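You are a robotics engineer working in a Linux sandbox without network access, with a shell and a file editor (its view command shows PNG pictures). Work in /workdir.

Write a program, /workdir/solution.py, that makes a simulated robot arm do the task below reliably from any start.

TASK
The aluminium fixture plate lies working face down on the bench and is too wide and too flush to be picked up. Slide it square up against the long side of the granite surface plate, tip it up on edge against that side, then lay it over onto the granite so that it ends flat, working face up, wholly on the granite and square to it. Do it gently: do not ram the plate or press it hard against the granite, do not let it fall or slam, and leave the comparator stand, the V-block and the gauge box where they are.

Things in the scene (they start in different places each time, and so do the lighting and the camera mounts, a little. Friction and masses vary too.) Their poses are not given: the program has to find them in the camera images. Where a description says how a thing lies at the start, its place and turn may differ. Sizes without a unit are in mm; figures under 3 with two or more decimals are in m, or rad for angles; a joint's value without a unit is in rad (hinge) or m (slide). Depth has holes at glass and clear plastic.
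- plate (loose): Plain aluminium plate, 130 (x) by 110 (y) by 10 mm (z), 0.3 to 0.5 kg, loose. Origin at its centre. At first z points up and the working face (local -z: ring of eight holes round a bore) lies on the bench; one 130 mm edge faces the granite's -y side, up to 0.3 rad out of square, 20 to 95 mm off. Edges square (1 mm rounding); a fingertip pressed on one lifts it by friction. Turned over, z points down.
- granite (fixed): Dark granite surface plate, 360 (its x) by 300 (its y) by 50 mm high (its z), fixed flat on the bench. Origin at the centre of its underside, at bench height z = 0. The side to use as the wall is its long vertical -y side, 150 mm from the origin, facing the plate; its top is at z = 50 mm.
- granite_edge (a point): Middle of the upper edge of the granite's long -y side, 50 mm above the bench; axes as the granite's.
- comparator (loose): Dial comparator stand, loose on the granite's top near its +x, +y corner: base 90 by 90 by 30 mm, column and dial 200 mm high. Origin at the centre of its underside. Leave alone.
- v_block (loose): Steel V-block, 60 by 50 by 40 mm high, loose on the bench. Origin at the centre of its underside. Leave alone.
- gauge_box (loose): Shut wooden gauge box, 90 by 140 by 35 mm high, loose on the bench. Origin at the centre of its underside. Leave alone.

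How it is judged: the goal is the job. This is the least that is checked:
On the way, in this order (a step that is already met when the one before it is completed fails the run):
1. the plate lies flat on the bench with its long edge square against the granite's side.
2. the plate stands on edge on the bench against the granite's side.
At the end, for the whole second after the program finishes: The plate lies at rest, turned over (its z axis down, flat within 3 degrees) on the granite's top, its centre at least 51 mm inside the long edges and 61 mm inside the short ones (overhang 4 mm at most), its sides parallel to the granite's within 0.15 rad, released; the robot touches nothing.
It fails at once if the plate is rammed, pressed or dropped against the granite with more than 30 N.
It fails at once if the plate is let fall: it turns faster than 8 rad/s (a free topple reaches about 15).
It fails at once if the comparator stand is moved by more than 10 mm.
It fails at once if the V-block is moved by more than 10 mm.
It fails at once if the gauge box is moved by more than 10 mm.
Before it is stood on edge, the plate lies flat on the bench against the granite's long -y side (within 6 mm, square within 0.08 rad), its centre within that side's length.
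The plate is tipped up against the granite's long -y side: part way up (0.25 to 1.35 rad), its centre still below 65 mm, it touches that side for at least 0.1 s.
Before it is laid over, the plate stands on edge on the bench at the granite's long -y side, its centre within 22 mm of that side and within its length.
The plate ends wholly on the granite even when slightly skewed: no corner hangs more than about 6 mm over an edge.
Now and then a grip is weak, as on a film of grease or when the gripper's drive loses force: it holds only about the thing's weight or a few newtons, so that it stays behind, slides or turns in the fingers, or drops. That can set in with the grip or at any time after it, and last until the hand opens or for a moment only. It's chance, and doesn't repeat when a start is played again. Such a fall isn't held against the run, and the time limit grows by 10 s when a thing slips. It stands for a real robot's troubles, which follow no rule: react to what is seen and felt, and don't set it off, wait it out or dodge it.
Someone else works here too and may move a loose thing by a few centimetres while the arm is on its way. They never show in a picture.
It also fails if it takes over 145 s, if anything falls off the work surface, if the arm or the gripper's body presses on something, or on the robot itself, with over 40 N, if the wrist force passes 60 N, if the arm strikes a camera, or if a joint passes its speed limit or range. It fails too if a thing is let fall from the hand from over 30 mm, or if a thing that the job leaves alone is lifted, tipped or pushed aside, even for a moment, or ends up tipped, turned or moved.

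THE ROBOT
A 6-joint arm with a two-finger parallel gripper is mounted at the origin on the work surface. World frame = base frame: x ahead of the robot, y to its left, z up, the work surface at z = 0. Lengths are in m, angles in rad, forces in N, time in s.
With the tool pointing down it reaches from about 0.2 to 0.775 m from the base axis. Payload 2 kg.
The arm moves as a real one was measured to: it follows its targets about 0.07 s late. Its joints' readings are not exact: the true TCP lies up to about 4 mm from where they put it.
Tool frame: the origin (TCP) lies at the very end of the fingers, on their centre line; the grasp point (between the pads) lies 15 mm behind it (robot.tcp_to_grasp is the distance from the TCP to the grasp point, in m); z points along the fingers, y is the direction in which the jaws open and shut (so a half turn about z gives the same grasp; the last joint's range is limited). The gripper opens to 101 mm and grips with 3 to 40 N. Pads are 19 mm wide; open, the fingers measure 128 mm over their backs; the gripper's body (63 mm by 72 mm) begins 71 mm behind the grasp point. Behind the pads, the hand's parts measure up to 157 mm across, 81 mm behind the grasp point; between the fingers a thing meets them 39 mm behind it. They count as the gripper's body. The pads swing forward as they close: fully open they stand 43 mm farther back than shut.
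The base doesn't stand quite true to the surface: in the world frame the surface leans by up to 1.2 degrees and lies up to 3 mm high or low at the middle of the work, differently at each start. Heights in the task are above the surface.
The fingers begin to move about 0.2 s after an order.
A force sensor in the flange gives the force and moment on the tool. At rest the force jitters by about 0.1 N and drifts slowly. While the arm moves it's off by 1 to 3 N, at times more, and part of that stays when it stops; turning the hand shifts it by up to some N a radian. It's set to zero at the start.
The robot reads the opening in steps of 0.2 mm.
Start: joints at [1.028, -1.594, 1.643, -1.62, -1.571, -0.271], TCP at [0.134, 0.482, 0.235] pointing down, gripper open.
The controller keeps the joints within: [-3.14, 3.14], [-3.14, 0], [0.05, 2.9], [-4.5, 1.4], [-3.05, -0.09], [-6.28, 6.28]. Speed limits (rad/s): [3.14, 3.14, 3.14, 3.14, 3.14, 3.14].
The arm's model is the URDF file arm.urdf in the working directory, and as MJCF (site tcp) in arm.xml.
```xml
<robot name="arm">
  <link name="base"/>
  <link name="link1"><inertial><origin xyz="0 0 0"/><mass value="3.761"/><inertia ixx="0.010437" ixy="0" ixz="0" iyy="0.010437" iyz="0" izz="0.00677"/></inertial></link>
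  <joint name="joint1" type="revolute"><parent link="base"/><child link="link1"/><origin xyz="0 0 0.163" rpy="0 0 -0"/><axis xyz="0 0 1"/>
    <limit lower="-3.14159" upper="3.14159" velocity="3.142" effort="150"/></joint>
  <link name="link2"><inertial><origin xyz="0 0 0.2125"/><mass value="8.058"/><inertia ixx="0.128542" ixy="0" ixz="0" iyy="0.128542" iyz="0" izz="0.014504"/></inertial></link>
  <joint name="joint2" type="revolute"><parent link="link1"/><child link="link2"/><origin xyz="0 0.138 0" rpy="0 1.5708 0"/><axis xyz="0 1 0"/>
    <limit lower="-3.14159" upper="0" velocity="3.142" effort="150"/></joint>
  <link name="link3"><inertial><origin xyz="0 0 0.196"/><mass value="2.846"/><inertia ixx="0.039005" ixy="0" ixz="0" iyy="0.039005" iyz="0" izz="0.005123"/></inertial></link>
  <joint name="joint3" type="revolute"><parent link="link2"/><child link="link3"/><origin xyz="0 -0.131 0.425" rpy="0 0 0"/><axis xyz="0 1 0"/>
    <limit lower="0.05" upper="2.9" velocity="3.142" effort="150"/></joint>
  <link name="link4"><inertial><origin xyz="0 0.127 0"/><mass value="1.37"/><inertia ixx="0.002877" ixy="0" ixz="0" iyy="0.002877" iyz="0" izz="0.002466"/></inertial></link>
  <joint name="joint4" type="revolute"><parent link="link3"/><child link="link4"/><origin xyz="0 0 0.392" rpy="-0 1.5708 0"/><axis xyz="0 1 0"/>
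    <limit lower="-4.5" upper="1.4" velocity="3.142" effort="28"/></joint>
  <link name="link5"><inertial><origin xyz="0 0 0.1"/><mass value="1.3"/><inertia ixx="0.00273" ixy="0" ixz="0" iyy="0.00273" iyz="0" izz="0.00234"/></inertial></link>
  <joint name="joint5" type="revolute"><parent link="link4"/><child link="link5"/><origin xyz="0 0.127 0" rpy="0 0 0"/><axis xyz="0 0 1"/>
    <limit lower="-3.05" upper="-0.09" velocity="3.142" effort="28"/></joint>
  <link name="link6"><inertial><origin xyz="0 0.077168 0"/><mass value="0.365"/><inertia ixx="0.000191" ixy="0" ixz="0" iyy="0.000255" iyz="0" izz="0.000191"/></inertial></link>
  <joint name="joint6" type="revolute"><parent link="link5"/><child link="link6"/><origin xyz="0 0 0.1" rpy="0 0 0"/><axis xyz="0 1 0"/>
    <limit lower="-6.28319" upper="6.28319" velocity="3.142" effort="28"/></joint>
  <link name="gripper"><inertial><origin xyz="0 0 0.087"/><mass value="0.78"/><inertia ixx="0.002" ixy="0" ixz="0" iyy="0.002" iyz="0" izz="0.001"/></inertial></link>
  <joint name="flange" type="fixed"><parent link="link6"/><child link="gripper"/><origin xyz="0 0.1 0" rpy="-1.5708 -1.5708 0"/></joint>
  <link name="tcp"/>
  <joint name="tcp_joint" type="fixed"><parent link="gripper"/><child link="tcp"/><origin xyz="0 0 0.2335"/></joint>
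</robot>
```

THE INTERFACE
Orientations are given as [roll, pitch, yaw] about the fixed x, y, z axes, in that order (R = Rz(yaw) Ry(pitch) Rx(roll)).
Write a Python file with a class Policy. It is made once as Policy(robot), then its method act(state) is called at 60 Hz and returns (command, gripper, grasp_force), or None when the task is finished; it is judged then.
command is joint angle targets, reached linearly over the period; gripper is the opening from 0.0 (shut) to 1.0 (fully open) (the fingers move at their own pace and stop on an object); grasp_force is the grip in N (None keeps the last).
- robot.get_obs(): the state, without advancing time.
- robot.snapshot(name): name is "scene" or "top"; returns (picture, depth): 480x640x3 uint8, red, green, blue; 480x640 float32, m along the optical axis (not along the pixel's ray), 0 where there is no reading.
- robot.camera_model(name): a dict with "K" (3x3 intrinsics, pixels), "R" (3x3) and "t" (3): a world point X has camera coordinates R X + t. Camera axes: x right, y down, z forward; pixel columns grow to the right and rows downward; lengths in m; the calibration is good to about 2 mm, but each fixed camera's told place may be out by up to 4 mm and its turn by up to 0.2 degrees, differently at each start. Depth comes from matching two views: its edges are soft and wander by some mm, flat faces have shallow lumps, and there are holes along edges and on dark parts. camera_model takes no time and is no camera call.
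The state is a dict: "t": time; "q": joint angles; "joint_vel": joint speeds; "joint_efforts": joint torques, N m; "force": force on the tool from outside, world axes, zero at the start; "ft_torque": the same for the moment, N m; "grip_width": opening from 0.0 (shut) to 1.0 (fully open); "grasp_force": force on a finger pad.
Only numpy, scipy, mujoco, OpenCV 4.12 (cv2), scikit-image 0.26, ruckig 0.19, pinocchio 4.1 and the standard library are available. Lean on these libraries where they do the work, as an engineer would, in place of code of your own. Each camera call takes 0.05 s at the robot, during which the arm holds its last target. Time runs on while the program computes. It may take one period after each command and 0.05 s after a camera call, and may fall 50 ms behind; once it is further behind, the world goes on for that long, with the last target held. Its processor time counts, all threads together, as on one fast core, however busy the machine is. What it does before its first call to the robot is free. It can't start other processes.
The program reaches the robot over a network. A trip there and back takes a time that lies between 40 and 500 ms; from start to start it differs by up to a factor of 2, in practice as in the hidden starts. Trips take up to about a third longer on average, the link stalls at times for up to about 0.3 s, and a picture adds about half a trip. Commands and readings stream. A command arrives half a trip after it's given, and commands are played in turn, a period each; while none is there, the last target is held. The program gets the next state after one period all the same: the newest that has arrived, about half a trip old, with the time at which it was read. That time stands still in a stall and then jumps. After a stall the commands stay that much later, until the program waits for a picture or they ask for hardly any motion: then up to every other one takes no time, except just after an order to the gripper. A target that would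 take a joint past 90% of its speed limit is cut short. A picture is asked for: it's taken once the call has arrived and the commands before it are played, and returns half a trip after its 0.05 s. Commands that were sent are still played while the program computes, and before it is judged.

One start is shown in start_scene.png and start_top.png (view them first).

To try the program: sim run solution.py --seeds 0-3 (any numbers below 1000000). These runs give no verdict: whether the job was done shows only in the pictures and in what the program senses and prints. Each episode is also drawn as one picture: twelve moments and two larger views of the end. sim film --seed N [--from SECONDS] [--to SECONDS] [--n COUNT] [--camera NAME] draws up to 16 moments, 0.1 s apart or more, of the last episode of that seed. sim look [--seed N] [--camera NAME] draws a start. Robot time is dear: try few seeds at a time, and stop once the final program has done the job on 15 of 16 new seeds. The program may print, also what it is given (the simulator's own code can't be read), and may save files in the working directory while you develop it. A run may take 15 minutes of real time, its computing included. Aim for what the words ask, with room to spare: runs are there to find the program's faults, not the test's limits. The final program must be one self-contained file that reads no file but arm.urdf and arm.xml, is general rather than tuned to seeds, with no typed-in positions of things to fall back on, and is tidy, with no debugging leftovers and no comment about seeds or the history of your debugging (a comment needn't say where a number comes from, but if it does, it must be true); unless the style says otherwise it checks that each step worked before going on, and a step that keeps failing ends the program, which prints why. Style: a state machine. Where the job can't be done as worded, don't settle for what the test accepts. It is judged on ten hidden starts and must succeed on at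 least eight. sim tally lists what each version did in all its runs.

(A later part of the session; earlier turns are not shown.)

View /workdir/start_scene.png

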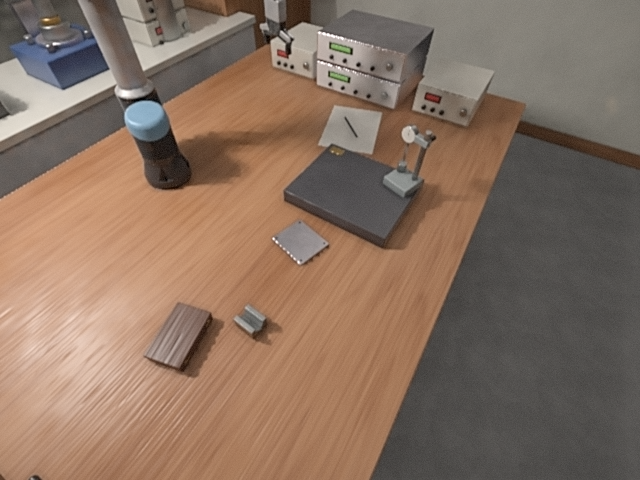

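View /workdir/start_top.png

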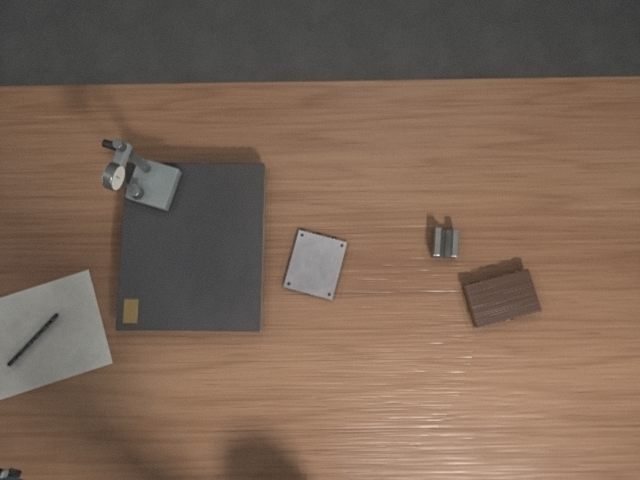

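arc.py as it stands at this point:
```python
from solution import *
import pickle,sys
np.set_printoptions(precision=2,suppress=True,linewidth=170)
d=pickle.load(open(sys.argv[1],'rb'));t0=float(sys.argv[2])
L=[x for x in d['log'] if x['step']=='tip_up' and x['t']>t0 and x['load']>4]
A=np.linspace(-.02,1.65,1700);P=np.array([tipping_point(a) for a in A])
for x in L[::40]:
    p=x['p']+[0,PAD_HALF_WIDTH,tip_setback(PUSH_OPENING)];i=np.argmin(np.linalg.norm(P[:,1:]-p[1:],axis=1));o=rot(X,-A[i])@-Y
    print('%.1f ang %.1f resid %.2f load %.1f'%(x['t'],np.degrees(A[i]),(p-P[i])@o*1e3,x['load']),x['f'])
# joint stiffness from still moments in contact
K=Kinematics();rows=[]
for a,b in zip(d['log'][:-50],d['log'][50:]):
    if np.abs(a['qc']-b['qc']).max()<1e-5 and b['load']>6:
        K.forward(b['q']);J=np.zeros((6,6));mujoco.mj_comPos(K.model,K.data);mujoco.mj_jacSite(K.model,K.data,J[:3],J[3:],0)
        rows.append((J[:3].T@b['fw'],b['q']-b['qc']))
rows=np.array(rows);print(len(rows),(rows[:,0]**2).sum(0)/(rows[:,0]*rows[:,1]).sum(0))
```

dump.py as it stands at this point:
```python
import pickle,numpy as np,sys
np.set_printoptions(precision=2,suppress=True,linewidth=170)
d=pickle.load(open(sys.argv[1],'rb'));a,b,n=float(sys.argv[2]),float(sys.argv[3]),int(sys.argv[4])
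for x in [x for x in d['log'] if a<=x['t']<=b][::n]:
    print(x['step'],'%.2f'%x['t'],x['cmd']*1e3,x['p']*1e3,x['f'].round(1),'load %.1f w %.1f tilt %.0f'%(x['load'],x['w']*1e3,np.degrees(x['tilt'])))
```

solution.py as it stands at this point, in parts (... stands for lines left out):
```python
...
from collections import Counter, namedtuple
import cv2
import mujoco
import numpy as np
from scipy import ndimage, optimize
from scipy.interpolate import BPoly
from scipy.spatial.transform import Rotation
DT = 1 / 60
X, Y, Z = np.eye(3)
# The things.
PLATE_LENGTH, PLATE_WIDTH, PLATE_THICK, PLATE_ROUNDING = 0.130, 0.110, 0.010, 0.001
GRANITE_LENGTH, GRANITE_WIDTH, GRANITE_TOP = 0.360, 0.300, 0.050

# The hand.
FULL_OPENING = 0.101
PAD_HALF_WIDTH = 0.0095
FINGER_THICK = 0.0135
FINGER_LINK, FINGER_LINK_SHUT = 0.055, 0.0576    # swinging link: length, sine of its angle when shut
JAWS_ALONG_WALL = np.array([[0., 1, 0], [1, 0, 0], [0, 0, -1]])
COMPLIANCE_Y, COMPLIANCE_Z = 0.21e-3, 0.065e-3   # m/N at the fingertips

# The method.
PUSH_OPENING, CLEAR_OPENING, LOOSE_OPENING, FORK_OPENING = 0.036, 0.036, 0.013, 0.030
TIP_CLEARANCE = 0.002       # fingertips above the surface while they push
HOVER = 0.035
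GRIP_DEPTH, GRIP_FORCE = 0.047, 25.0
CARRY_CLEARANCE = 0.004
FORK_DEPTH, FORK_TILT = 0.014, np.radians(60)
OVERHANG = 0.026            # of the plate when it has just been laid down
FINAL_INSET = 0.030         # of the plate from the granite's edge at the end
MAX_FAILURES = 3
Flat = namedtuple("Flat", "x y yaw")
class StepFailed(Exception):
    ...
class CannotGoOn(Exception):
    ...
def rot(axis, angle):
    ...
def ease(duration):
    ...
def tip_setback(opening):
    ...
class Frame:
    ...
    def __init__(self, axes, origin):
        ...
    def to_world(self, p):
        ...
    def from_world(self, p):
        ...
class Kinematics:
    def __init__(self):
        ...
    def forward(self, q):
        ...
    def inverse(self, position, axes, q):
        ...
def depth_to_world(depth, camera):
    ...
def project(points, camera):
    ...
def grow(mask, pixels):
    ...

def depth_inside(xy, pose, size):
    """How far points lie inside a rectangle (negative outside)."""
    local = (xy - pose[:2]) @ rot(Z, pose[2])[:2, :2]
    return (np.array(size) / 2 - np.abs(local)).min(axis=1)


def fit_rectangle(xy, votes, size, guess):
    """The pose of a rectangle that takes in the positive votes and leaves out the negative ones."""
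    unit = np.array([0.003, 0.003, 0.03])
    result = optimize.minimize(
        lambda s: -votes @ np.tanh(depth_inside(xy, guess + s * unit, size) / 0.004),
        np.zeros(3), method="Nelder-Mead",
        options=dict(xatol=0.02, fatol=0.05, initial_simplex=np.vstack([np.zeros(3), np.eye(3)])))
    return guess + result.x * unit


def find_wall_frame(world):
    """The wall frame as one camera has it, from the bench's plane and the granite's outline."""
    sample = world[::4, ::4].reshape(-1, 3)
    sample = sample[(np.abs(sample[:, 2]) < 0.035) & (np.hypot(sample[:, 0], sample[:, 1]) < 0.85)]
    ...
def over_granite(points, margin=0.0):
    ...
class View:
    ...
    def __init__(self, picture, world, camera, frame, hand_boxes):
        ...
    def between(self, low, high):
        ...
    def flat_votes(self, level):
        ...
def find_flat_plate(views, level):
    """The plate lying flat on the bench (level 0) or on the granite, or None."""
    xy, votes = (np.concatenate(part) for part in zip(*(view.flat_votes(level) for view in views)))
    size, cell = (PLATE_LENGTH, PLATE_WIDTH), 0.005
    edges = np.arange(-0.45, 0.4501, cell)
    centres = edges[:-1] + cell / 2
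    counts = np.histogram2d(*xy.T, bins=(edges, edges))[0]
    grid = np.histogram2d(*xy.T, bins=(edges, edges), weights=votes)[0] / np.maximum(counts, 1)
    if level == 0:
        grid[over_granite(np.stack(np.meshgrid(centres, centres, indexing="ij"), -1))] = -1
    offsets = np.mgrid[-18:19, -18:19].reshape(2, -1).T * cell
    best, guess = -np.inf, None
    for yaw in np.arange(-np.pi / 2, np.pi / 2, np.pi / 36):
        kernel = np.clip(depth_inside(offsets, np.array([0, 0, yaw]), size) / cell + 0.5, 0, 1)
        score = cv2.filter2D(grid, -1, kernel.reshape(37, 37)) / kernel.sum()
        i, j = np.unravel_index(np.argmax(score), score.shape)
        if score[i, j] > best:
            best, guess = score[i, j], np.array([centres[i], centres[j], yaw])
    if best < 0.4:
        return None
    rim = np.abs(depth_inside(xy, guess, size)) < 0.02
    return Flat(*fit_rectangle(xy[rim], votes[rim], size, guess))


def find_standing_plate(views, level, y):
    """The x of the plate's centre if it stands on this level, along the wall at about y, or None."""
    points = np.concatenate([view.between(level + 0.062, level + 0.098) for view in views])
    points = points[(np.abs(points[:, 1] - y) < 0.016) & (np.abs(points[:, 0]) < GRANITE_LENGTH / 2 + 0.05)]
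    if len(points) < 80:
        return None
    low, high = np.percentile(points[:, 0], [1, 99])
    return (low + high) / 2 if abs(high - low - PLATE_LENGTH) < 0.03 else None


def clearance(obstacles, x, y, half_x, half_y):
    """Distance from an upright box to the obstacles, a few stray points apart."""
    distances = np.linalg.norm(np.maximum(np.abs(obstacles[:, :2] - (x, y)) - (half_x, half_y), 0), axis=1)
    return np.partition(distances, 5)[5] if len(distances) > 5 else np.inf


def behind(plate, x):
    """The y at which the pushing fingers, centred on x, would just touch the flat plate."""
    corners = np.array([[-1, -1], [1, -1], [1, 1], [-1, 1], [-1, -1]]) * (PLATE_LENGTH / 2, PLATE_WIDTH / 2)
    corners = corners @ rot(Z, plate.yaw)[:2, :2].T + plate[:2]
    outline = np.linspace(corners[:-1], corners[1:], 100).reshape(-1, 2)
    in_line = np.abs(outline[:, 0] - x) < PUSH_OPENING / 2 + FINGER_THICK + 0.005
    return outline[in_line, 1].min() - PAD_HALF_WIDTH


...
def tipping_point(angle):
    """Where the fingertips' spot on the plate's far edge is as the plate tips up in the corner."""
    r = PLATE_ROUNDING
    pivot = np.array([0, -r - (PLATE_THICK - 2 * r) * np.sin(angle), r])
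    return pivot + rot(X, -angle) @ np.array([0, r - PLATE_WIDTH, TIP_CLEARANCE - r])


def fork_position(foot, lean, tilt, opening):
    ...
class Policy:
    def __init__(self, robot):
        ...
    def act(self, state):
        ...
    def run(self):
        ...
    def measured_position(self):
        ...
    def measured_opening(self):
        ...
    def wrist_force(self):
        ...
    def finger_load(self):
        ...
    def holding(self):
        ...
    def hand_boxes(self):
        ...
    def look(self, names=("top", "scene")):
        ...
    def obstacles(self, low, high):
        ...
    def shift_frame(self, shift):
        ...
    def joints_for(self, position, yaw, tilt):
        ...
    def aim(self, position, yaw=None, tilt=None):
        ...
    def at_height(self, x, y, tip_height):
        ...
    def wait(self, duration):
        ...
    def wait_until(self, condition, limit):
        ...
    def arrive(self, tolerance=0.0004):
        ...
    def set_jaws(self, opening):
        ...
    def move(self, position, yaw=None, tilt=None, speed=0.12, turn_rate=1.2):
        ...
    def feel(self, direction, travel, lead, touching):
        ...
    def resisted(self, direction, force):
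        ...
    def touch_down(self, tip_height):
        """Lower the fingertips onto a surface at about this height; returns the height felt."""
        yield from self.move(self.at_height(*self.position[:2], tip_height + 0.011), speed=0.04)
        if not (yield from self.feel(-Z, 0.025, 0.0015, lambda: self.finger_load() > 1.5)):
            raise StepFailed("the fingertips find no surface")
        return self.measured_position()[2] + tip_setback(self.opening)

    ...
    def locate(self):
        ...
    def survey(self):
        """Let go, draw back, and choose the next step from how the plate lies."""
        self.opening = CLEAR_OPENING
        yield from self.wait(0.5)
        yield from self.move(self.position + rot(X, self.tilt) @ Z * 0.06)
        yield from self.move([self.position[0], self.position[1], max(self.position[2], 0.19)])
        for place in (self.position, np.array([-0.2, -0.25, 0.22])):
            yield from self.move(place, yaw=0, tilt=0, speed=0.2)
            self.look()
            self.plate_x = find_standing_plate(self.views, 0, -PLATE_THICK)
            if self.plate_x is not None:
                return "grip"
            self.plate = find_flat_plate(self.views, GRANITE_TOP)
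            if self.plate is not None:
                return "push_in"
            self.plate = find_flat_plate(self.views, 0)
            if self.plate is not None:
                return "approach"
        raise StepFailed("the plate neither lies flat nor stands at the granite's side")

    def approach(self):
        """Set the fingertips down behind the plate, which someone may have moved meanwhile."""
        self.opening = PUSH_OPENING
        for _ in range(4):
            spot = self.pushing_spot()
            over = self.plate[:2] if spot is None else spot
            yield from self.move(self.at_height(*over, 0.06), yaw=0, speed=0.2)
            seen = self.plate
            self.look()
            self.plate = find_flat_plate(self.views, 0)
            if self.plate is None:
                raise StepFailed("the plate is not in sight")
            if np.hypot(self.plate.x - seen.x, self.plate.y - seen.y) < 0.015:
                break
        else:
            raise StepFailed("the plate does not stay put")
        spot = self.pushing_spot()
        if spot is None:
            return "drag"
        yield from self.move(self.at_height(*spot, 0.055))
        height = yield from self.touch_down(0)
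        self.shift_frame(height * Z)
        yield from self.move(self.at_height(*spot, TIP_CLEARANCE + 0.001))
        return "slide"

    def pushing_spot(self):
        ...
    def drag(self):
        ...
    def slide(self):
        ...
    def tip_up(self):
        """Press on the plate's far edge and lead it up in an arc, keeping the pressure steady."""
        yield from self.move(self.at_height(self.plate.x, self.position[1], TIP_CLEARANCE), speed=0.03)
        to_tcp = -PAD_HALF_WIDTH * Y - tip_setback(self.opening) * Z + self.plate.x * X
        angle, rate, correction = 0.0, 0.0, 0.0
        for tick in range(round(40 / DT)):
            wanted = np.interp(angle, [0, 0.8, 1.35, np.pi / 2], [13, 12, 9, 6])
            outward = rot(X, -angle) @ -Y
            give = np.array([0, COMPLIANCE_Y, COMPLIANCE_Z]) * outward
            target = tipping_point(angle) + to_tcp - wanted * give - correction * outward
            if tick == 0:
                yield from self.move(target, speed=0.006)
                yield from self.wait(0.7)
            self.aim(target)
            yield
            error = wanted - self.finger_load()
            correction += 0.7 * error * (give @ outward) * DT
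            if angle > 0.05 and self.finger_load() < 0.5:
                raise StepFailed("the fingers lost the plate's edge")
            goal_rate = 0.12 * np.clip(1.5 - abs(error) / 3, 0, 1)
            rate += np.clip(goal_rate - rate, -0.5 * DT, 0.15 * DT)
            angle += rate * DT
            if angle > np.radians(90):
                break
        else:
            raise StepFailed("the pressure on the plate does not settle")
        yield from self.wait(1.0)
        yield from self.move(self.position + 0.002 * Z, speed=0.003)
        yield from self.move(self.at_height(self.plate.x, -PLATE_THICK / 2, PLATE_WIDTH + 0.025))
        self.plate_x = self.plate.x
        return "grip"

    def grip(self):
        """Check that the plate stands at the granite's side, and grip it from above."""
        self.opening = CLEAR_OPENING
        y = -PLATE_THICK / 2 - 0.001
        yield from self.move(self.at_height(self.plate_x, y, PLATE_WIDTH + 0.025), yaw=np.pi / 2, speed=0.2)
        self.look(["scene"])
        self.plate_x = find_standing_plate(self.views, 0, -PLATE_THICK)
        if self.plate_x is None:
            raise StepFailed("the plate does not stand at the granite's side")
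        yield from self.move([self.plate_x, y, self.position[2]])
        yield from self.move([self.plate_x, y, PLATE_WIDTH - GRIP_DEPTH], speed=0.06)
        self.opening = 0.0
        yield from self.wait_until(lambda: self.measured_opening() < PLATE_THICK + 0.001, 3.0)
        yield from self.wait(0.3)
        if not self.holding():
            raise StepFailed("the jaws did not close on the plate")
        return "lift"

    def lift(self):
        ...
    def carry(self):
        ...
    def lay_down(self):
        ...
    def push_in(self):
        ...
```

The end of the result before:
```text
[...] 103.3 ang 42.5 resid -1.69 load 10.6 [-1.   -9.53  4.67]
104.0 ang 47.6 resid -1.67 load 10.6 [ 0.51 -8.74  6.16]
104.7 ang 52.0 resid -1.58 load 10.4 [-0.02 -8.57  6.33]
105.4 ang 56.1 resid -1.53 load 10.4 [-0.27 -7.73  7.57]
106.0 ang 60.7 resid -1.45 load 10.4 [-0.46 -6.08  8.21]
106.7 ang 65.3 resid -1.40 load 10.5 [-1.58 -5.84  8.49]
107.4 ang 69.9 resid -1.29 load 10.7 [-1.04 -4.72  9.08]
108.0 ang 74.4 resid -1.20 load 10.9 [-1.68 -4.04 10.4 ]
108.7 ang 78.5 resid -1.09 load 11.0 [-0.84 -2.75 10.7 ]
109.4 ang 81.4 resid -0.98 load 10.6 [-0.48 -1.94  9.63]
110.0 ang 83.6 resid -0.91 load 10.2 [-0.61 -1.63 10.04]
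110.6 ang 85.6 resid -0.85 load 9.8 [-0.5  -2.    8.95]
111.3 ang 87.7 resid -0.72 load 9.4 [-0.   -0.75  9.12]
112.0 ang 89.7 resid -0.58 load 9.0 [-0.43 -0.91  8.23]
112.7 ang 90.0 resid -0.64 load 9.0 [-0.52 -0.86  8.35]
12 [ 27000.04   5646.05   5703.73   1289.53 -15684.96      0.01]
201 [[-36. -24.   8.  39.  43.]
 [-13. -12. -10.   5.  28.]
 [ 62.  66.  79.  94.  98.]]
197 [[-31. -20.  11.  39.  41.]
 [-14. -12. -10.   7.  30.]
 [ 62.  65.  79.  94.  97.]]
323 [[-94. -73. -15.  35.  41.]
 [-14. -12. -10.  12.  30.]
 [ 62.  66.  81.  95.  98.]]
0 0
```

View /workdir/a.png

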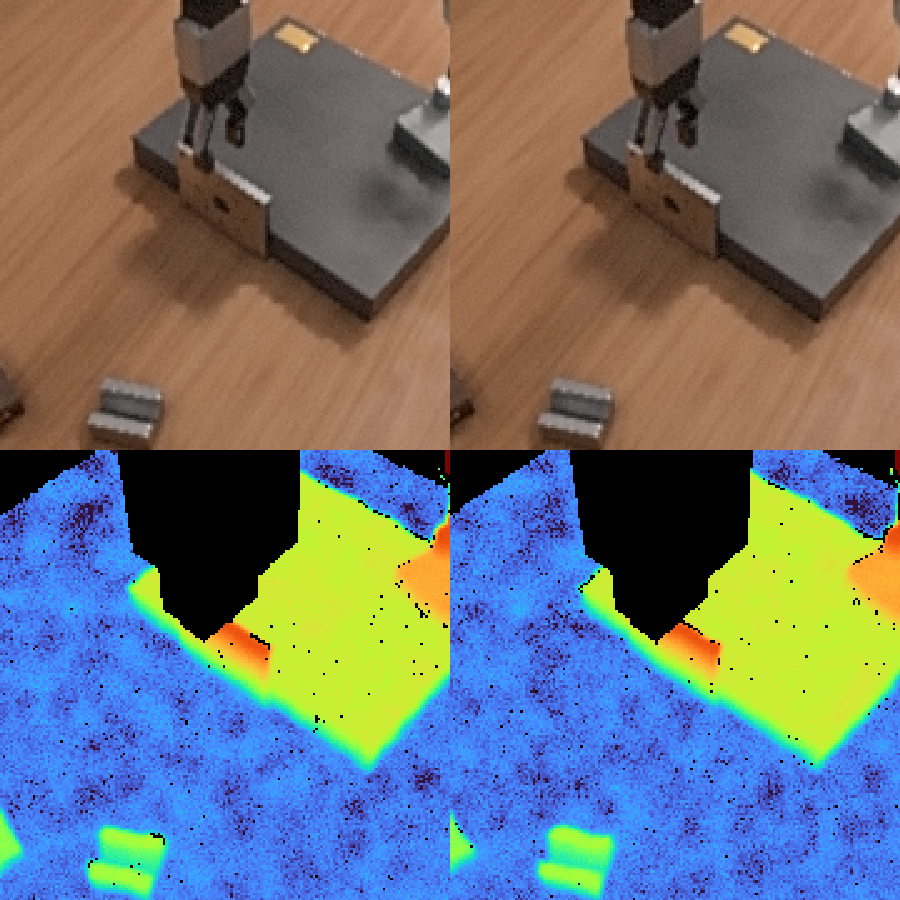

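```bash
cd /workdir; python - <<'E'
s=open('solution.py').read()
def rep(a,b):
    global s
    assert s.count(a)==1,a
    s=s.replace(a,b)
rep('''FINGER_THICK = 0.0135
''','''FINGER_THICK, FINGER_ROUNDING = 0.0135, 0.0025
''')
rep("0.21e-3, 0.065e-3 ","0.20e-3, 0.11e-3  ")
rep('''def fit_rectangle(xy, votes, size, guess):
    """The pose of a rectangle that takes in the positive votes and leaves out the negative ones."""
    unit = np.array([0.003, 0.003, 0.03])
    result = optimize.minimize(
        lambda s: -votes @ np.tanh(depth_inside(xy, guess + s * unit, size) / 0.004),
        np.zeros(3), method="Nelder-Mead",
        options=dict(xatol=0.02, fatol=0.05, initial_simplex=np.vstack([np.zeros(3), np.eye(3)])))
    return guess + result.x * unit
''','''def corners_of(pose, size):
    return np.array([[-1, -1], [1, -1], [1, 1], [-1, 1]]) * size / 2 @ rot(Z, pose[2])[:2, :2].T + pose[:2]


def fit_rectangle(xy, votes, size, guess, max_y=np.inf):
    """The pose of a rectangle that takes in the positive votes and leaves out the negative ones."""
    def pose_of(steps):
        pose = guess + steps * (0.003, 0.003, 0.03)
        return pose - Y * max(0, corners_of(pose, size)[:, 1].max() - max_y)

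    result = optimize.minimize(
        lambda steps: -votes @ np.tanh(depth_inside(xy, pose_of(steps), size) / 0.004),
        np.zeros(3), method="Nelder-Mead",
        options=dict(xatol=0.02, fatol=0.05, initial_simplex=np.vstack([np.zeros(3), -np.eye(3)])))
    return pose_of(result.x)
''')
rep("size, guess))\n","size, guess, max_y=0 if level == 0 else np.inf))\n")
rep('''    corners = np.array([[-1, -1], [1, -1], [1, 1], [-1, 1], [-1, -1]]) * (PLATE_LENGTH / 2, PLATE_WIDTH / 2)
    corners = corners @ rot(Z, plate.yaw)[:2, :2].T + plate[:2]
    outline = np.linspace(corners[:-1], corners[1:], 100).reshape(-1, 2)
''','''    corners = corners_of(plate, (PLATE_LENGTH, PLATE_WIDTH))
    outline = np.linspace(corners, np.roll(corners, 1, axis=0), 100).reshape(-1, 2)
''')
a=s.index('def find_standing_plate');b=s.index('def clearance')
s=s[:a]+'''def find_standing_plate(view, level, y):
    """The x of the plate's centre if it stands on this level with its face at about y, or None.

    The hand may hide the end of the plate that is farther from the camera.
    """
    points = view.between(level + 0.062, level + 0.098)
    x = points[(np.abs(points[:, 1] - y) < 0.008) & (np.abs(points[:, 0]) < GRANITE_LENGTH / 2 + 0.05), 0]
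    if len(x) < 30:
        return None
    low, high = np.percentile(x, [1, 99])
    if not 0.025 < high - low < PLATE_LENGTH + 0.03:
        return None
    camera_x = view.frame.from_world(-view.camera["t"] @ view.camera["R"])[0]
    return high - PLATE_LENGTH / 2 if camera_x > (low + high) / 2 else low + PLATE_LENGTH / 2


'''+s[b:]
s=s.replace("find_standing_plate(self.views,","find_standing_plate(self.views[-1],")
rep('''    return pivot + rot(X, -angle) @ np.array([0, r - PLATE_WIDTH, TIP_CLEARANCE - r])
''','''    reach = PLATE_WIDTH - r - FINGER_ROUNDING * (np.sin(angle) + np.cos(angle) - 1)
    return pivot + rot(X, -angle) @ np.array([0, -reach, TIP_CLEARANCE - r])
''')
rep('''TIP_CLEARANCE + 0.001))
''','''TIP_CLEARANCE + 0.001))
        yield from self.arrive()
''')
rep("0.025, 0.0015, lambda","0.025, 0.0013, lambda")
rep("correction += 0.7","correction += 0.6")
rep("goal_rate = 0.12","goal_rate = 0.15")
rep("np.radians(90):","np.radians(92):")
open('solution.py','w').write(s)
E
cat > t3.py <<'E'
from solution import *
import pickle,sys
d=pickle.load(open(sys.argv[1],'rb'));vs=[]
for s in d['snaps']:
    v=View(s['pic'],depth_to_world(s['depth'],s['cam']),s['cam'],Frame(*d['frames'][s['name']]),s['boxes']);vs.append(v)
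    if s['name']=='scene':
        r=find_flat_plate(vs,0);print(s['step'],s['t'],r and np.round(r,3),find_standing_plate(v,0,-.01));vs=[]
E
python t3.py data/run_29059.pkl; cat solution.py devtail.py > dev.py && sim run dev.py --seeds 2
```

```text
locate 0.0 [-0.008 -0.109 -0.253] None
approach 4.4417 [-0.008 -0.111 -0.254] None
slide 18.9667 [-0.026 -0.055  0.   ] None
survey 22.625 [-0.026 -0.055 -0.   ] None
approach 24.8833 [-0.024 -0.055 -0.   ] None
slide 33.0 [-0.026 -0.055  0.   ] None
survey 77.5417 [-0.024 -0.065 -0.014] None
approach 79.825 [-0.023 -0.066 -0.007] None
slide 92.4417 [-0.024 -0.055 -0.   ] None
grip 114.9667 None -0.022305413263139555
survey 117.9417 None -0.02355375060161726
grip 120.55 None -0.02400132728017467
survey 123.6083 None -0.0217748838262597
grip 126.1333 None -0.02326867051773266
seed 2: ran (75.92 s, 0.81 s of it while the program computed)
  peaks (forces smoothed over 0.04 s; joint_speed as a share of its limit): {'wrist_N': 18.94, 'joint_speed': 0.58}
  printed:
       flat 0 [  -8.359 -109.602   -0.256]
    0.0 locate
    4.1 approach
       flat 0 [  -8.591 -110.113   -0.258]
       shift [-0.   -0.   -0.24]
    12.5 slide
       flat 0 [-2.5698e+01 -5.5878e+01 -1.4000e-02]
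       shift [-0.   -2.51 -0.  ]
    20.1 tip_up
    36.8 grip
       standing 0 -23.7
    41.3 lift
    45.6 carry
    54.2 lay_down
       standing 0.05 -19.7
    65.8 push_in
       flat 0.05 [-2.012e+01  3.310e+01 -1.500e-02]
       flat 0.05 [-2.0686e+01  8.3459e+01  2.1000e-02]
    73.0 s: done, the plate lies face up on the granite
    73.0 done
    data/run_29059.pkl origin [ 0.609 -0.018  0.002]
seed 2 drawn, picture: /workdir/pics/film_10_2.png
1 run
```

View /workdir/pics/film_10_2.png

```bash
cd /workdir; python arc.py data/run_29059.pkl 20 2>/dev/null; python dump.py data/run_29059.pkl 33.5 71 15; sim film --seed 2 --from 57 --to 66 --n 16
```

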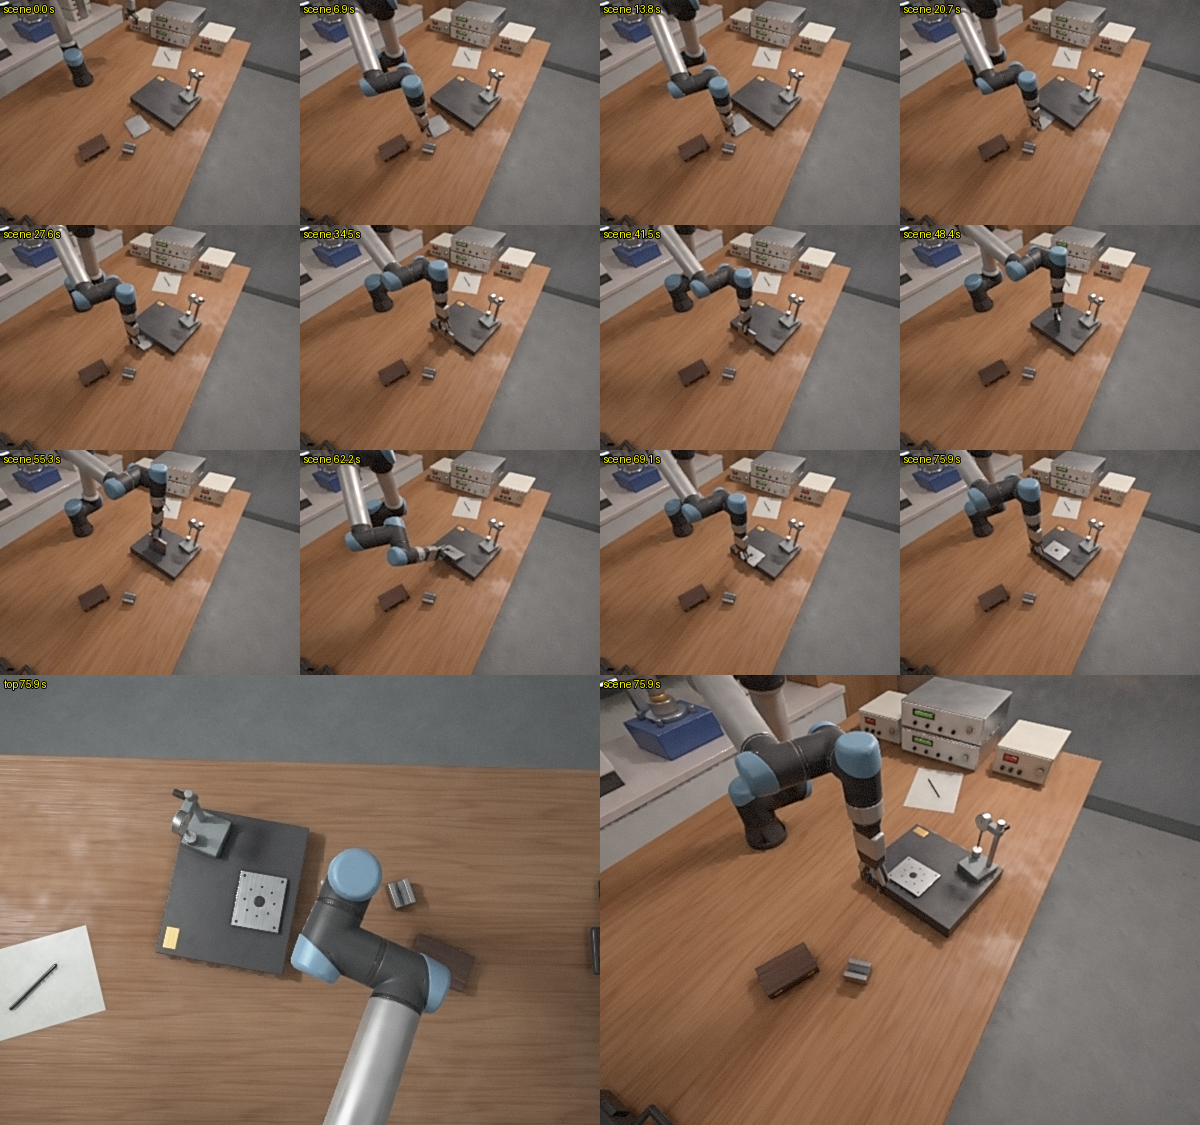

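```text
20.1 ang 0.5 resid -0.86 load 14.9 [ -2.39 -14.97  -1.81]
23.6 ang 0.0 resid -0.67 load 12.8 [ -1.67 -13.34  -0.68]
24.2 ang 0.2 resid -0.70 load 12.8 [ -0.59 -12.85  -1.14]
24.9 ang 3.2 resid -0.75 load 12.2 [ -0.35 -12.96  -2.06]
25.6 ang 8.8 resid -0.90 load 11.1 [ -1.21 -11.74  -0.75]
26.3 ang 14.4 resid -0.90 load 11.1 [ -1.42 -11.88  -0.99]
26.9 ang 19.6 resid -0.93 load 11.1 [ -1.28 -11.7    1.18]
27.6 ang 25.2 resid -0.90 load 11.2 [ -1.07 -12.12   2.32]
28.3 ang 31.0 resid -0.94 load 11.2 [ -0.92 -11.99   3.86]
28.9 ang 36.8 resid -0.92 load 11.2 [ -0.86 -10.64   4.74]
29.6 ang 42.1 resid -0.91 load 11.2 [ -1.01 -10.01   5.55]
30.2 ang 48.0 resid -0.88 load 11.1 [-1.03 -8.84  7.12]
30.9 ang 53.9 resid -0.86 load 10.7 [-0.45 -8.46  7.1 ]
31.6 ang 58.9 resid -0.83 load 10.3 [-0.62 -6.65  7.86]
32.2 ang 64.2 resid -0.84 load 9.9 [-0.68 -5.59  8.55]
33.0 ang 70.5 resid -0.87 load 9.2 [-0.96 -4.33  8.07]
33.6 ang 75.9 resid -0.86 load 8.5 [-0.88 -3.02  8.24]
34.2 ang 81.5 resid -0.83 load 7.2 [ 0.4  -2.43  6.66]
35.0 ang 87.6 resid -0.80 load 5.5 [ 0.69 -0.82  5.11]
35.6 ang 91.7 resid -0.69 load 6.4 [-0.17 -3.21  6.19]
36.3 ang 91.8 resid -0.65 load 6.2 [-0.22 -3.28  6.13]
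70 [18682.63  6896.62  7811.9   2520.52  3718.78    -0.24]
tip_up 33.50 [-25.7  -34.64 102.67] [-25.17 -44.87 101.12] [-0.8 -3.   8. ] load 8.6 w 36.0 tilt 0
tip_up 33.73 [-25.7  -30.76 103.35] [-25.21 -41.3  102.02] [ 0.1 -3.3  8.2] load 8.4 w 36.0 tilt 0
tip_up 33.98 [-25.7  -26.83 103.89] [-25.2  -37.55 102.88] [ 0.7 -3.6  6.9] load 7.8 w 36.0 tilt 0
tip_up 34.21 [-25.7  -22.87 104.28] [-25.23 -33.85 103.55] [ 0.2 -1.7  6.7] load 7.2 w 36.0 tilt 0
tip_up 34.47 [-25.7  -18.87 104.52] [-25.23 -29.77 104.19] [ 0.8 -1.7  5.8] load 6.6 w 36.0 tilt 0
tip_up 34.74 [-25.7  -14.85 104.58] [-25.25 -25.35 104.67] [-0.2 -1.2  5.2] load 5.9 w 36.0 tilt 0
tip_up 34.99 [-25.7  -13.78 104.56] [-25.29 -21.32 104.97] [-0.3 -0.5  5.9] load 5.4 w 36.0 tilt 0
tip_up 35.24 [-25.7  -13.78 104.56] [-25.31 -17.27 105.09] [ 1.6 -0.5  5.1] load 5.1 w 36.0 tilt 0
tip_up 35.50 [-25.7  -13.78 104.56] [-25.28 -14.18 105.18] [-0.1 -3.1  6.2] load 6.5 w 36.0 tilt 0
tip_up 35.72 [-25.7  -13.78 104.56] [-25.28 -14.19 105.17] [-0.  -3.6  6.1] load 6.4 w 36.0 tilt 0
tip_up 35.96 [-25.7  -13.78 104.91] [-25.3  -14.16 105.17] [ 0.  -3.4  6.4] load 6.4 w 36.0 tilt 0
tip_up 36.25 [-25.7  -13.78 106.01] [-25.26 -14.19 105.19] [ 0.2 -3.1  6.2] load 6.2 w 36.0 tilt 0
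tip_up 36.48 [-25.7  -13.74 106.66] [-25.48 -13.97 105.35] [ 0.3 -1.6  0.9] load 0.8 w 36.0 tilt 0
tip_up 36.73 [-25.7   -7.19 124.78] [-25.71 -13.78 106.15] [ 0.1 -0.9  0. ] load 0.0 w 36.0 tilt 0
grip 37.01 [-25.7   -5.02 130.85] [-25.84 -12.23 110.71] [ 0.2 -0.1 -0.7] load 0.0 w 36.0 tilt 0
grip 37.25 [-25.7   -5.18 130.85] [-25.52  -5.54 129.54] [0.3 1.  0. ] load 0.0 w 36.0 tilt 0
grip 37.50 [-25.7   -5.45 130.85] [-25.69  -5.08 130.86] [ 0.3 -0.8 -0.4] load 0.0 w 36.0 tilt 0
grip 37.59 [-25.7   -5.74 130.85] [-25.7   -5.16 130.86] [ 1.2 -1.6  0. ] load 0.0 w 36.0 tilt 0
grip 37.99 [-25.7   -5.94 130.85] [-25.68  -5.35 130.85] [-0.7  0.4 -0.3] load 0.0 w 36.0 tilt 0
grip 39.00 [-24.91  -6.   130.85] [-25.67  -6.   130.88] [-1.1  2.3 -0.1] load 0.0 w 36.0 tilt 0
grip 39.23 [-23.67  -6.   126.57] [-25.69  -5.99 130.88] [-0.8  2.4  0.1] load 0.0 w 36.0 tilt 0
grip 39.52 [-23.67  -6.   109.18] [-23.86  -6.01 130.88] [-0.8  1.6 -1.2] load 0.0 w 36.0 tilt 0
grip 39.77 [-23.67  -6.    86.15] [-23.58  -6.01 124.74] [-1.3  2.3  0.4] load 0.0 w 36.0 tilt 0
grip 40.02 [-23.67  -6.    68.08] [-23.62  -6.01 106.75] [-2.1  1.8  0.8] load 0.0 w 36.0 tilt 0
grip 40.27 [-23.67  -6.    63.  ] [-23.69  -6.01  83.71] [-1.1  1.2 -0.2] load 0.0 w 36.0 tilt 0
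grip 40.52 [-23.67  -6.    63.  ] [-23.77  -5.98  66.49] [-2.   1.7 -0.4] load 0.0 w 36.0 tilt 0
grip 40.74 [-23.67  -6.    63.  ] [-23.72  -5.96  62.96] [-1.5  1.6 -0.1] load 0.0 w 36.0 tilt 0
grip 41.00 [-23.67  -6.    63.  ] [-23.65  -5.95  63.02] [-1.2  1.8  0.4] load 0.1 w 12.9 tilt 0
grip 41.23 [-23.67  -6.    63.  ] [-23.57  -5.95  63.14] [-1.2  1.4  1.8] load 46.6 w 9.4 tilt 0
lift 41.49 [-23.67  -6.05  65.87] [-23.55  -5.95  63.16] [-1.   1.4  1.8] load 46.6 w 9.4 tilt 0
lift 41.74 [-23.67  -6.25  76.5 ] [-23.54  -5.99  63.16] [-0.7  1.5  0.7] load 46.5 w 9.4 tilt 0
lift 41.98 [-23.67  -6.53  91.57] [-23.98  -6.05  66.64] [-1.9  1.6 -4.5] load 45.1 w 9.4 tilt 0
lift 42.27 [-23.67  -6.8  106.12] [-23.89  -6.25  79.63] [-0.3  0.8 -3.6] load 45.1 w 9.4 tilt 0
lift 42.52 [-23.67  -6.97 115.37] [-23.92  -6.57  94.49] [-0.8  0.9 -3.2] load 45.1 w 9.4 tilt 0
lift 42.74 [-23.67  -7.   117.  ] [-23.89  -6.78 107.12] [-1.6  1.6 -4.4] load 45.1 w 9.4 tilt 0
lift 43.00 [-23.67  -7.   117.  ] [-23.85  -6.96 115.68] [-1.5  1.3 -4.2] load 45.1 w 9.4 tilt 0
lift 43.27 [-23.67  -6.17 117.  ] [-23.91  -7.   116.67] [-1.2  1.5 -4.5] load 45.1 w 9.4 tilt 0
lift 43.48 [-23.67  -4.8  117.  ] [-23.93  -6.98 116.62] [-1.2  1.2 -4.4] load 45.1 w 9.4 tilt 0
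lift 43.75 [-23.67  -3.42 117.  ] [-23.91  -5.81 116.65] [-0.8  1.5 -3.4] load 45.1 w 9.4 tilt 0
lift 44.00 [-23.67  -2.78 117.  ] [-23.91  -4.65 116.63] [-0.8  0.8 -4.3] load 45.1 w 9.4 tilt 0
lift 44.27 [-23.67  -1.41 117.  ] [-23.91  -3.81 116.62] [-0.8  1.2 -4.2] load 45.1 w 9.4 tilt 0
lift 44.52 [-23.67  -0.3  117.  ] [-23.91  -2.78 116.62] [-1.4  0.4 -3.8] load 45.1 w 9.4 tilt 0
lift 44.76 [-23.67   0.71 117.  ] [-23.91  -1.48 116.63] [-1.1  1.4 -3.7] load 45.1 w 9.4 tilt 0
lift 45.01 [-23.67   2.08 117.  ] [-23.91  -0.2  116.65] [-1.6  0.7 -3.3] load 45.1 w 9.4 tilt 0
lift 45.25 [-23.67   3.   117.  ] [-23.92   0.98 116.65] [-1.6  1.5 -3.7] load 45.1 w 9.4 tilt 0
lift 45.49 [-23.67   3.   117.  ] [-23.91   2.31 116.62] [-1.1  1.2 -4.2] load 45.1 w 9.4 tilt 0
carry 45.77 [-23.72   6.43 117.  ] [-23.91   3.02 116.66] [-0.5  0.9 -4. ] load 45.1 w 9.4 tilt 0
carry 46.02 [-23.95  20.98 117.  ] [-23.91   3.05 116.62] [-0.8  0.8 -3.6] load 45.1 w 9.4 tilt 0
carry 46.27 [-24.29  42.86 117.  ] [-23.97   8.66 116.66] [-0.8  0.8 -4.6] load 45.1 w 9.4 tilt 0
carry 46.48 [-24.64  65.66 117.  ] [-24.19  21.84 116.64] [-0.3  0.5 -2.9] load 45.1 w 9.4 tilt 0
carry 46.76 [-24.9  82.7 117. ] [-24.6   47.01 116.63] [-1.4  1.5 -3.7] load 45.1 w 9.4 tilt 0
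carry 47.02 [-25.  89. 117.] [-24.91  67.89 116.61] [-0.6  1.1 -4. ] load 45.1 w 9.4 tilt 0
carry 47.26 [-25.    89.   116.97] [-25.15  83.55 116.64] [-0.8  1.  -4. ] load 45.1 w 9.4 tilt 0
carry 47.52 [-25.    89.   116.88] [-25.24  88.99 116.63] [-1.6  0.5 -3.5] load 45.1 w 9.4 tilt 0
carry 47.76 [-25.    89.   116.73] [-25.22  88.97 116.6 ] [-1.9  1.3 -3.3] load 45.0 w 9.4 tilt 0
carry 48.00 [-25.    89.   116.54] [-25.24  88.96 116.46] [-0.5  0.8 -4.3] load 45.0 w 9.4 tilt 0
carry 48.27 [-25.    89.   116.31] [-25.26  88.98 116.3 ] [-0.2  0.5 -3.9] load 45.0 w 9.4 tilt 0
carry 48.52 [-25.    89.   116.07] [-25.24  89.   116.15] [ 0.2  0.1 -3.5] load 45.0 w 9.4 tilt 0
carry 48.75 [-25.    89.   115.82] [-25.27  89.   115.91] [ 0.7  1.2 -4.1] load 45.0 w 9.4 tilt 0
carry 49.01 [-25.    89.   115.58] [-25.23  88.97 115.67] [ 0.  -0.1 -3. ] load 45.0 w 9.4 tilt 0
carry 49.21 [-25.    89.   115.37] [-25.24  88.98 115.46] [-1.2 -0.7 -2.8] load 45.0 w 9.4 tilt 0
carry 49.51 [-25.    89.   115.19] [-25.25  88.95 115.18] [ 0.2 -0.8 -3.9] load 44.9 w 9.4 tilt 0
carry 49.75 [-25.    89.   115.07] [-25.23  88.96 114.99] [-0.9 -1.3 -3.1] load 44.9 w 9.4 tilt 0
carry 50.02 [-25.    89.   115.01] [-25.26  88.98 114.79] [-1.3 -3.3 -4.5] load 44.9 w 9.4 tilt 0
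carry 50.25 [-25.  89. 115.] [-25.24  88.98 114.71] [-1.8 -2.  -3.9] load 44.9 w 9.4 tilt 0
carry 50.52 [-25.  89. 115.] [-25.25  89.   114.64] [-1.2 -1.6 -3.4] load 44.9 w 9.4 tilt 0
carry 50.72 [-25.  89. 115.] [-25.24  88.97 114.63] [-1.1 -1.9 -4. ] load 44.9 w 9.4 tilt 0
carry 50.95 [-25.  89. 115.] [-25.27  89.01 114.64] [-1.3 -1.6 -4. ] load 44.9 w 9.4 tilt 0
carry 51.24 [-25.  89. 115.] [-25.24  88.97 114.63] [-1.3 -1.7 -4.2] load 44.9 w 9.4 tilt 0
carry 51.47 [-25.  89. 115.] [-25.25  88.97 114.63] [-1.1 -1.5 -4.1] load 44.9 w 9.4 tilt 0
carry 51.76 [-25.    89.   114.85] [-25.25  88.98 114.6 ] [-1.3 -1.7 -3.7] load 44.9 w 9.4 tilt 0
carry 52.01 [-25.    89.   114.52] [-25.27  88.98 114.59] [-1.3 -1.5 -3.9] load 44.9 w 9.4 tilt 0
carry 52.27 [-25.    89.   114.19] [-25.22  88.98 114.35] [-0.6 -1.1 -3.7] load 44.9 w 9.4 tilt 0
carry 52.52 [-25.    89.   113.86] [-25.25  88.97 114.  ] [-0.8 -1.3 -3.7] load 44.9 w 9.4 tilt 0
carry 52.74 [-25.    89.   113.53] [-25.25  88.96 113.73] [-1.5 -1.5 -4.1] load 44.9 w 9.4 tilt 0
carry 53.01 [-25.   89.  113.2] [-25.25  88.96 113.4 ] [-1.4 -2.  -3.6] load 44.9 w 9.4 tilt 0
carry 53.25 [-25.    89.   112.87] [-25.19  88.98 113.14] [-1.9 -1.6 -2.5] load 45.5 w 9.4 tilt 0
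carry 53.52 [-25.    89.   112.69] [-25.04  89.   113.08] [-2.6 -1.4  0.5] load 46.6 w 9.4 tilt 0
carry 53.75 [-25.    89.   112.69] [-24.91  89.02 113.07] [-3.2 -1.6  3.9] load 47.5 w 9.4 tilt 0
carry 53.99 [-25.    89.   112.69] [-24.96  89.   112.82] [-1.8 -1.4 -0.3] load 0.0 w 14.5 tilt 0
lay_down 54.26 [-25.    89.   115.21] [-24.96  89.   112.71] [-1.7 -1.5 -0.1] load 0.0 w 36.0 tilt 0
lay_down 54.51 [-25.    89.   132.22] [-24.99  89.02 112.73] [-1.5 -1.3 -0. ] load 0.0 w 36.0 tilt 0
lay_down 54.74 [-25.    89.   145.02] [-25.1   88.95 119.31] [-2.8 -0.4 -0.5] load 0.0 w 36.0 tilt 0
lay_down 55.56 [-25.    89.   145.23] [-24.98  88.96 145.24] [-1.9 -0.8 -0.1] load 0.0 w 36.0 tilt 0
lay_down 55.79 [-25.    89.   145.23] [-24.99  88.99 145.23] [-2.  -0.7 -0.1] load 0.0 w 36.0 tilt 0
lay_down 56.08 [-25.    89.   145.23] [-25.    88.99 145.23] [-1.9 -1.  -0. ] load 0.0 w 14.0 tilt 0
lay_down 56.33 [-25.    87.66 145.32] [-25.    88.99 145.25] [-2.1 -0.8 -0.2] load 0.0 w 12.9 tilt 1
lay_down 56.53 [-25.    83.86 145.45] [-25.01  88.98 145.23] [-1.7 -0.7 -0.2] load 0.0 w 12.9 tilt 3
lay_down 56.79 [-25.    78.16 145.34] [-25.04  87.33 145.32] [-1.6 -1.2 -0.7] load 0.2 w 12.9 tilt 7
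lay_down 57.08 [-25.    71.46 144.73] [-25.03  82.5  145.43] [-1.1 -1.7  0.5] load 0.1 w 12.9 tilt 11
lay_down 57.31 [-25.    64.82 143.6 ] [-25.02  76.82 145.24] [-1.4 -1.2 -0.4] load 0.0 w 12.9 tilt 15
lay_down 57.57 [-25.    59.28 142.26] [-24.97  69.74 144.48] [-1.8 -1.4 -0.3] load 0.2 w 12.9 tilt 19
lay_down 57.79 [-25.    55.62 141.16] [-24.96  63.88 143.45] [-1.3 -1.4  0.4] load 0.4 w 12.9 tilt 21
lay_down 58.02 [-25.    54.35 140.74] [-24.94  58.82 142.17] [-2.  -2.4 -0.4] load 0.5 w 12.9 tilt 22
lay_down 58.30 [-25.    54.63 140.77] [-24.95  55.31 141.09] [-1.3 -2.7 -1. ] load 0.6 w 12.9 tilt 22
lay_down 58.57 [-25.    61.19 141.61] [-24.92  54.22 140.75] [-1.3 -1.5 -0.2] load 0.6 w 12.9 tilt 22
lay_down 58.79 [-25.    62.94 141.82] [-25.04  54.72 140.7 ] [-2.  -1.6 -1. ] load 0.6 w 26.6 tilt 22
lay_down 59.03 [-25.    61.84 141.56] [-24.99  60.89 141.58] [-1.2 -2.4 -1. ] load 0.6 w 30.1 tilt 23
lay_down 59.30 [-25.    59.63 140.97] [-25.    62.81 141.82] [-2.2 -1.7 -0.7] load 0.6 w 30.1 tilt 24
lay_down 59.56 [-25.    56.36 140.  ] [-24.98  61.7  141.52] [-1.8 -2.6 -0.7] load 0.6 w 30.1 tilt 26
lay_down 59.83 [-25.    52.16 138.52] [-25.03  59.2  140.8 ] [-1.6 -1.9 -1.4] load 0.6 w 30.1 tilt 28
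lay_down 60.08 [-25.    47.14 136.43] [-25.01  55.88 139.79] [-2.4 -1.  -1.9] load 0.7 w 30.1 tilt 31
lay_down 60.29 [-25.   41.5 133.6] [-25.03  52.2  138.47] [-1.6 -2.  -1.7] load 0.8 w 30.1 tilt 34
lay_down 60.58 [-25.    35.45 129.93] [-25.04  46.5  136.07] [-1.1 -2.  -2.3] load 0.9 w 30.1 tilt 38
lay_down 60.83 [-25.    29.23 125.39] [-25.06  40.78 133.11] [-1.6 -1.5 -1.5] load 1.0 w 30.1 tilt 41
lay_down 61.02 [-25.    23.09 119.96] [-25.05  35.95 130.18] [-1.8 -2.3 -2.7] load 1.0 w 30.1 tilt 44
lay_down 61.26 [-25.    17.29 113.73] [-25.07  30.15 126.  ] [-0.5 -0.5 -2.8] load 1.1 w 30.1 tilt 48
lay_down 61.55 [-25.    12.04 106.82] [-25.09  23.01 119.75] [-1.9 -1.3 -2.6] load 1.2 w 30.1 tilt 50
lay_down 61.79 [-25.     7.51  99.43] [-25.08  17.4  113.73] [-2.1 -0.7 -3.2] load 1.3 w 30.1 tilt 53
lay_down 62.03 [-25.     3.78  91.79] [-25.11  12.29 107.04] [-1.4 -0.8 -3.7] load 1.3 w 30.1 tilt 55
lay_down 62.30 [-25.     0.91  84.17] [-25.07   7.44  99.2 ] [-2.3 -1.4 -3.6] load 1.4 w 30.1 tilt 57
lay_down 62.56 [-25.    -1.16  76.83] [-25.09   3.65  91.31] [-2.9 -0.2 -2.7] load 1.4 w 30.1 tilt 58
lay_down 62.83 [-25.    -2.52  70.03] [-25.1    0.64  83.18] [-1.5 -0.6 -4. ] load 1.4 w 30.1 tilt 59
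lay_down 63.06 [-25.   -3.3  64. ] [-25.09  -1.23  76.37] [-1.3 -0.1 -2.5] load 1.4 w 30.1 tilt 59
lay_down 63.27 [-25.    -3.67  58.92] [-25.08  -2.41  70.47] [-2.3 -0.7 -2.9] load 1.4 w 30.1 tilt 60
lay_down 63.57 [-25.    -3.77  54.97] [-25.11  -3.34  63.43] [-1.  -0.9 -3. ] load 1.4 w 30.1 tilt 60
lay_down 63.81 [-25.    -3.76  52.25] [-25.09  -3.66  58.63] [-1.5 -0.7 -3.1] load 1.4 w 30.1 tilt 60
lay_down 64.04 [-25.    -3.72  50.85] [-25.01  -3.76  55.04] [-1.7 -1.5 -1.5] load 0.0 w 30.1 tilt 60
lay_down 64.32 [-25.    -3.71  50.65] [-25.03  -3.74  52.09] [-1.3 -1.  -1.6] load 0.0 w 30.1 tilt 60
lay_down 64.58 [-25.    -4.81  50.65] [-25.    -3.72  50.75] [-1.6 -1.5 -1.5] load 0.0 w 30.1 tilt 60
lay_down 64.81 [-25.   -15.61  50.65] [-25.01  -3.7   50.65] [-1.1 -1.4 -1.4] load 0.0 w 30.1 tilt 60
lay_down 65.05 [-25.   -30.56  50.65] [-25.05  -6.55  50.65] [-1.5 -0.8 -1.8] load 0.0 w 30.1 tilt 60
lay_down 65.33 [-25.   -38.59  50.65] [-25.01 -20.83  50.65] [-2.8 -0.2 -1.8] load 0.0 w 30.1 tilt 60
lay_down 65.55 [-25.   -38.71  66.19] [-24.96 -31.5   50.66] [-2.3 -1.  -2. ] load 0.0 w 30.1 tilt 60
lay_down 65.83 [-25.   -38.71  85.65] [-25.05 -38.69  51.47] [-2.3 -0.8 -3.1] load 0.0 w 30.1 tilt 60
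push_in 66.08 [-24.54 -40.16  85.24] [-25.11 -38.67  69.44] [-1.2 -1.3 -3. ] load 0.0 w 30.1 tilt 55
push_in 66.33 [-23.32 -44.01  84.14] [-24.91 -38.82  85.56] [-1.2 -1.2 -1.8] load 0.0 w 30.1 tilt 41
push_in 66.56 [-21.76 -48.93  82.73] [-24.61 -40.47  84.84] [-1.8 -1.  -2.6] load 0.0 w 36.0 tilt 23
push_in 66.76 [-20.4  -53.22  81.51] [-23.77 -43.41  84.03] [-1.  -0.2 -1.7] load 0.0 w 36.0 tilt 8
push_in 67.08 [-19.71 -55.39  80.88] [-21.74 -49.58  82.47] [-0.6 -0.5 -1.1] load 0.0 w 36.0 tilt 0
push_in 68.64 [-20.   -45.68  80.85] [-19.69 -55.47  80.84] [ 0.   0.1 -0. ] load 0.0 w 36.0 tilt 0
push_in 68.90 [-20.12 -41.92  76.69] [-19.67 -54.86  80.89] [-0.  -0.6 -0.2] load 0.0 w 36.0 tilt 0
push_in 69.14 [-20.12 -41.92  58.78] [-20.12 -42.46  80.84] [0.6 0.2 0.3] load 0.0 w 36.0 tilt 0
push_in 69.39 [-20.12 -41.91  49.35] [-20.02 -41.93  72.92] [-0.7 -0.1  1. ] load 0.0 w 36.0 tilt 0
push_in 69.64 [-20.12 -40.18  49.35] [-20.18 -41.93  54.86] [-1.  -0.5  0.3] load 0.0 w 36.0 tilt 0
push_in 69.89 [-20.12 -35.57  49.35] [-20.17 -41.68  49.28] [ 0.5 -0.8  0.4] load 0.0 w 36.0 tilt 0
push_in 70.15 [-20.12 -28.52  49.35] [-20.11 -39.43  49.35] [ 0.1 -0.1  0.2] load 0.0 w 36.0 tilt 0
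push_in 70.39 [-20.12 -19.73  49.35] [-20.12 -34.45  49.34] [ 0.4 -0.   0.2] load 0.0 w 36.0 tilt 0
push_in 70.65 [-20.12 -10.06  49.35] [-20.11 -26.88  49.38] [ 0.9 -2.2 -0.8] load 0.7 w 36.0 tilt 0
push_in 70.89 [-20.12  -0.45  49.35] [-20.14 -18.14  49.34] [-0.3 -1.7  0.2] load 0.7 w 36.0 tilt 0
picture: /workdir/pics/part_0_2.png
```

View /workdir/pics/part_0_2.png

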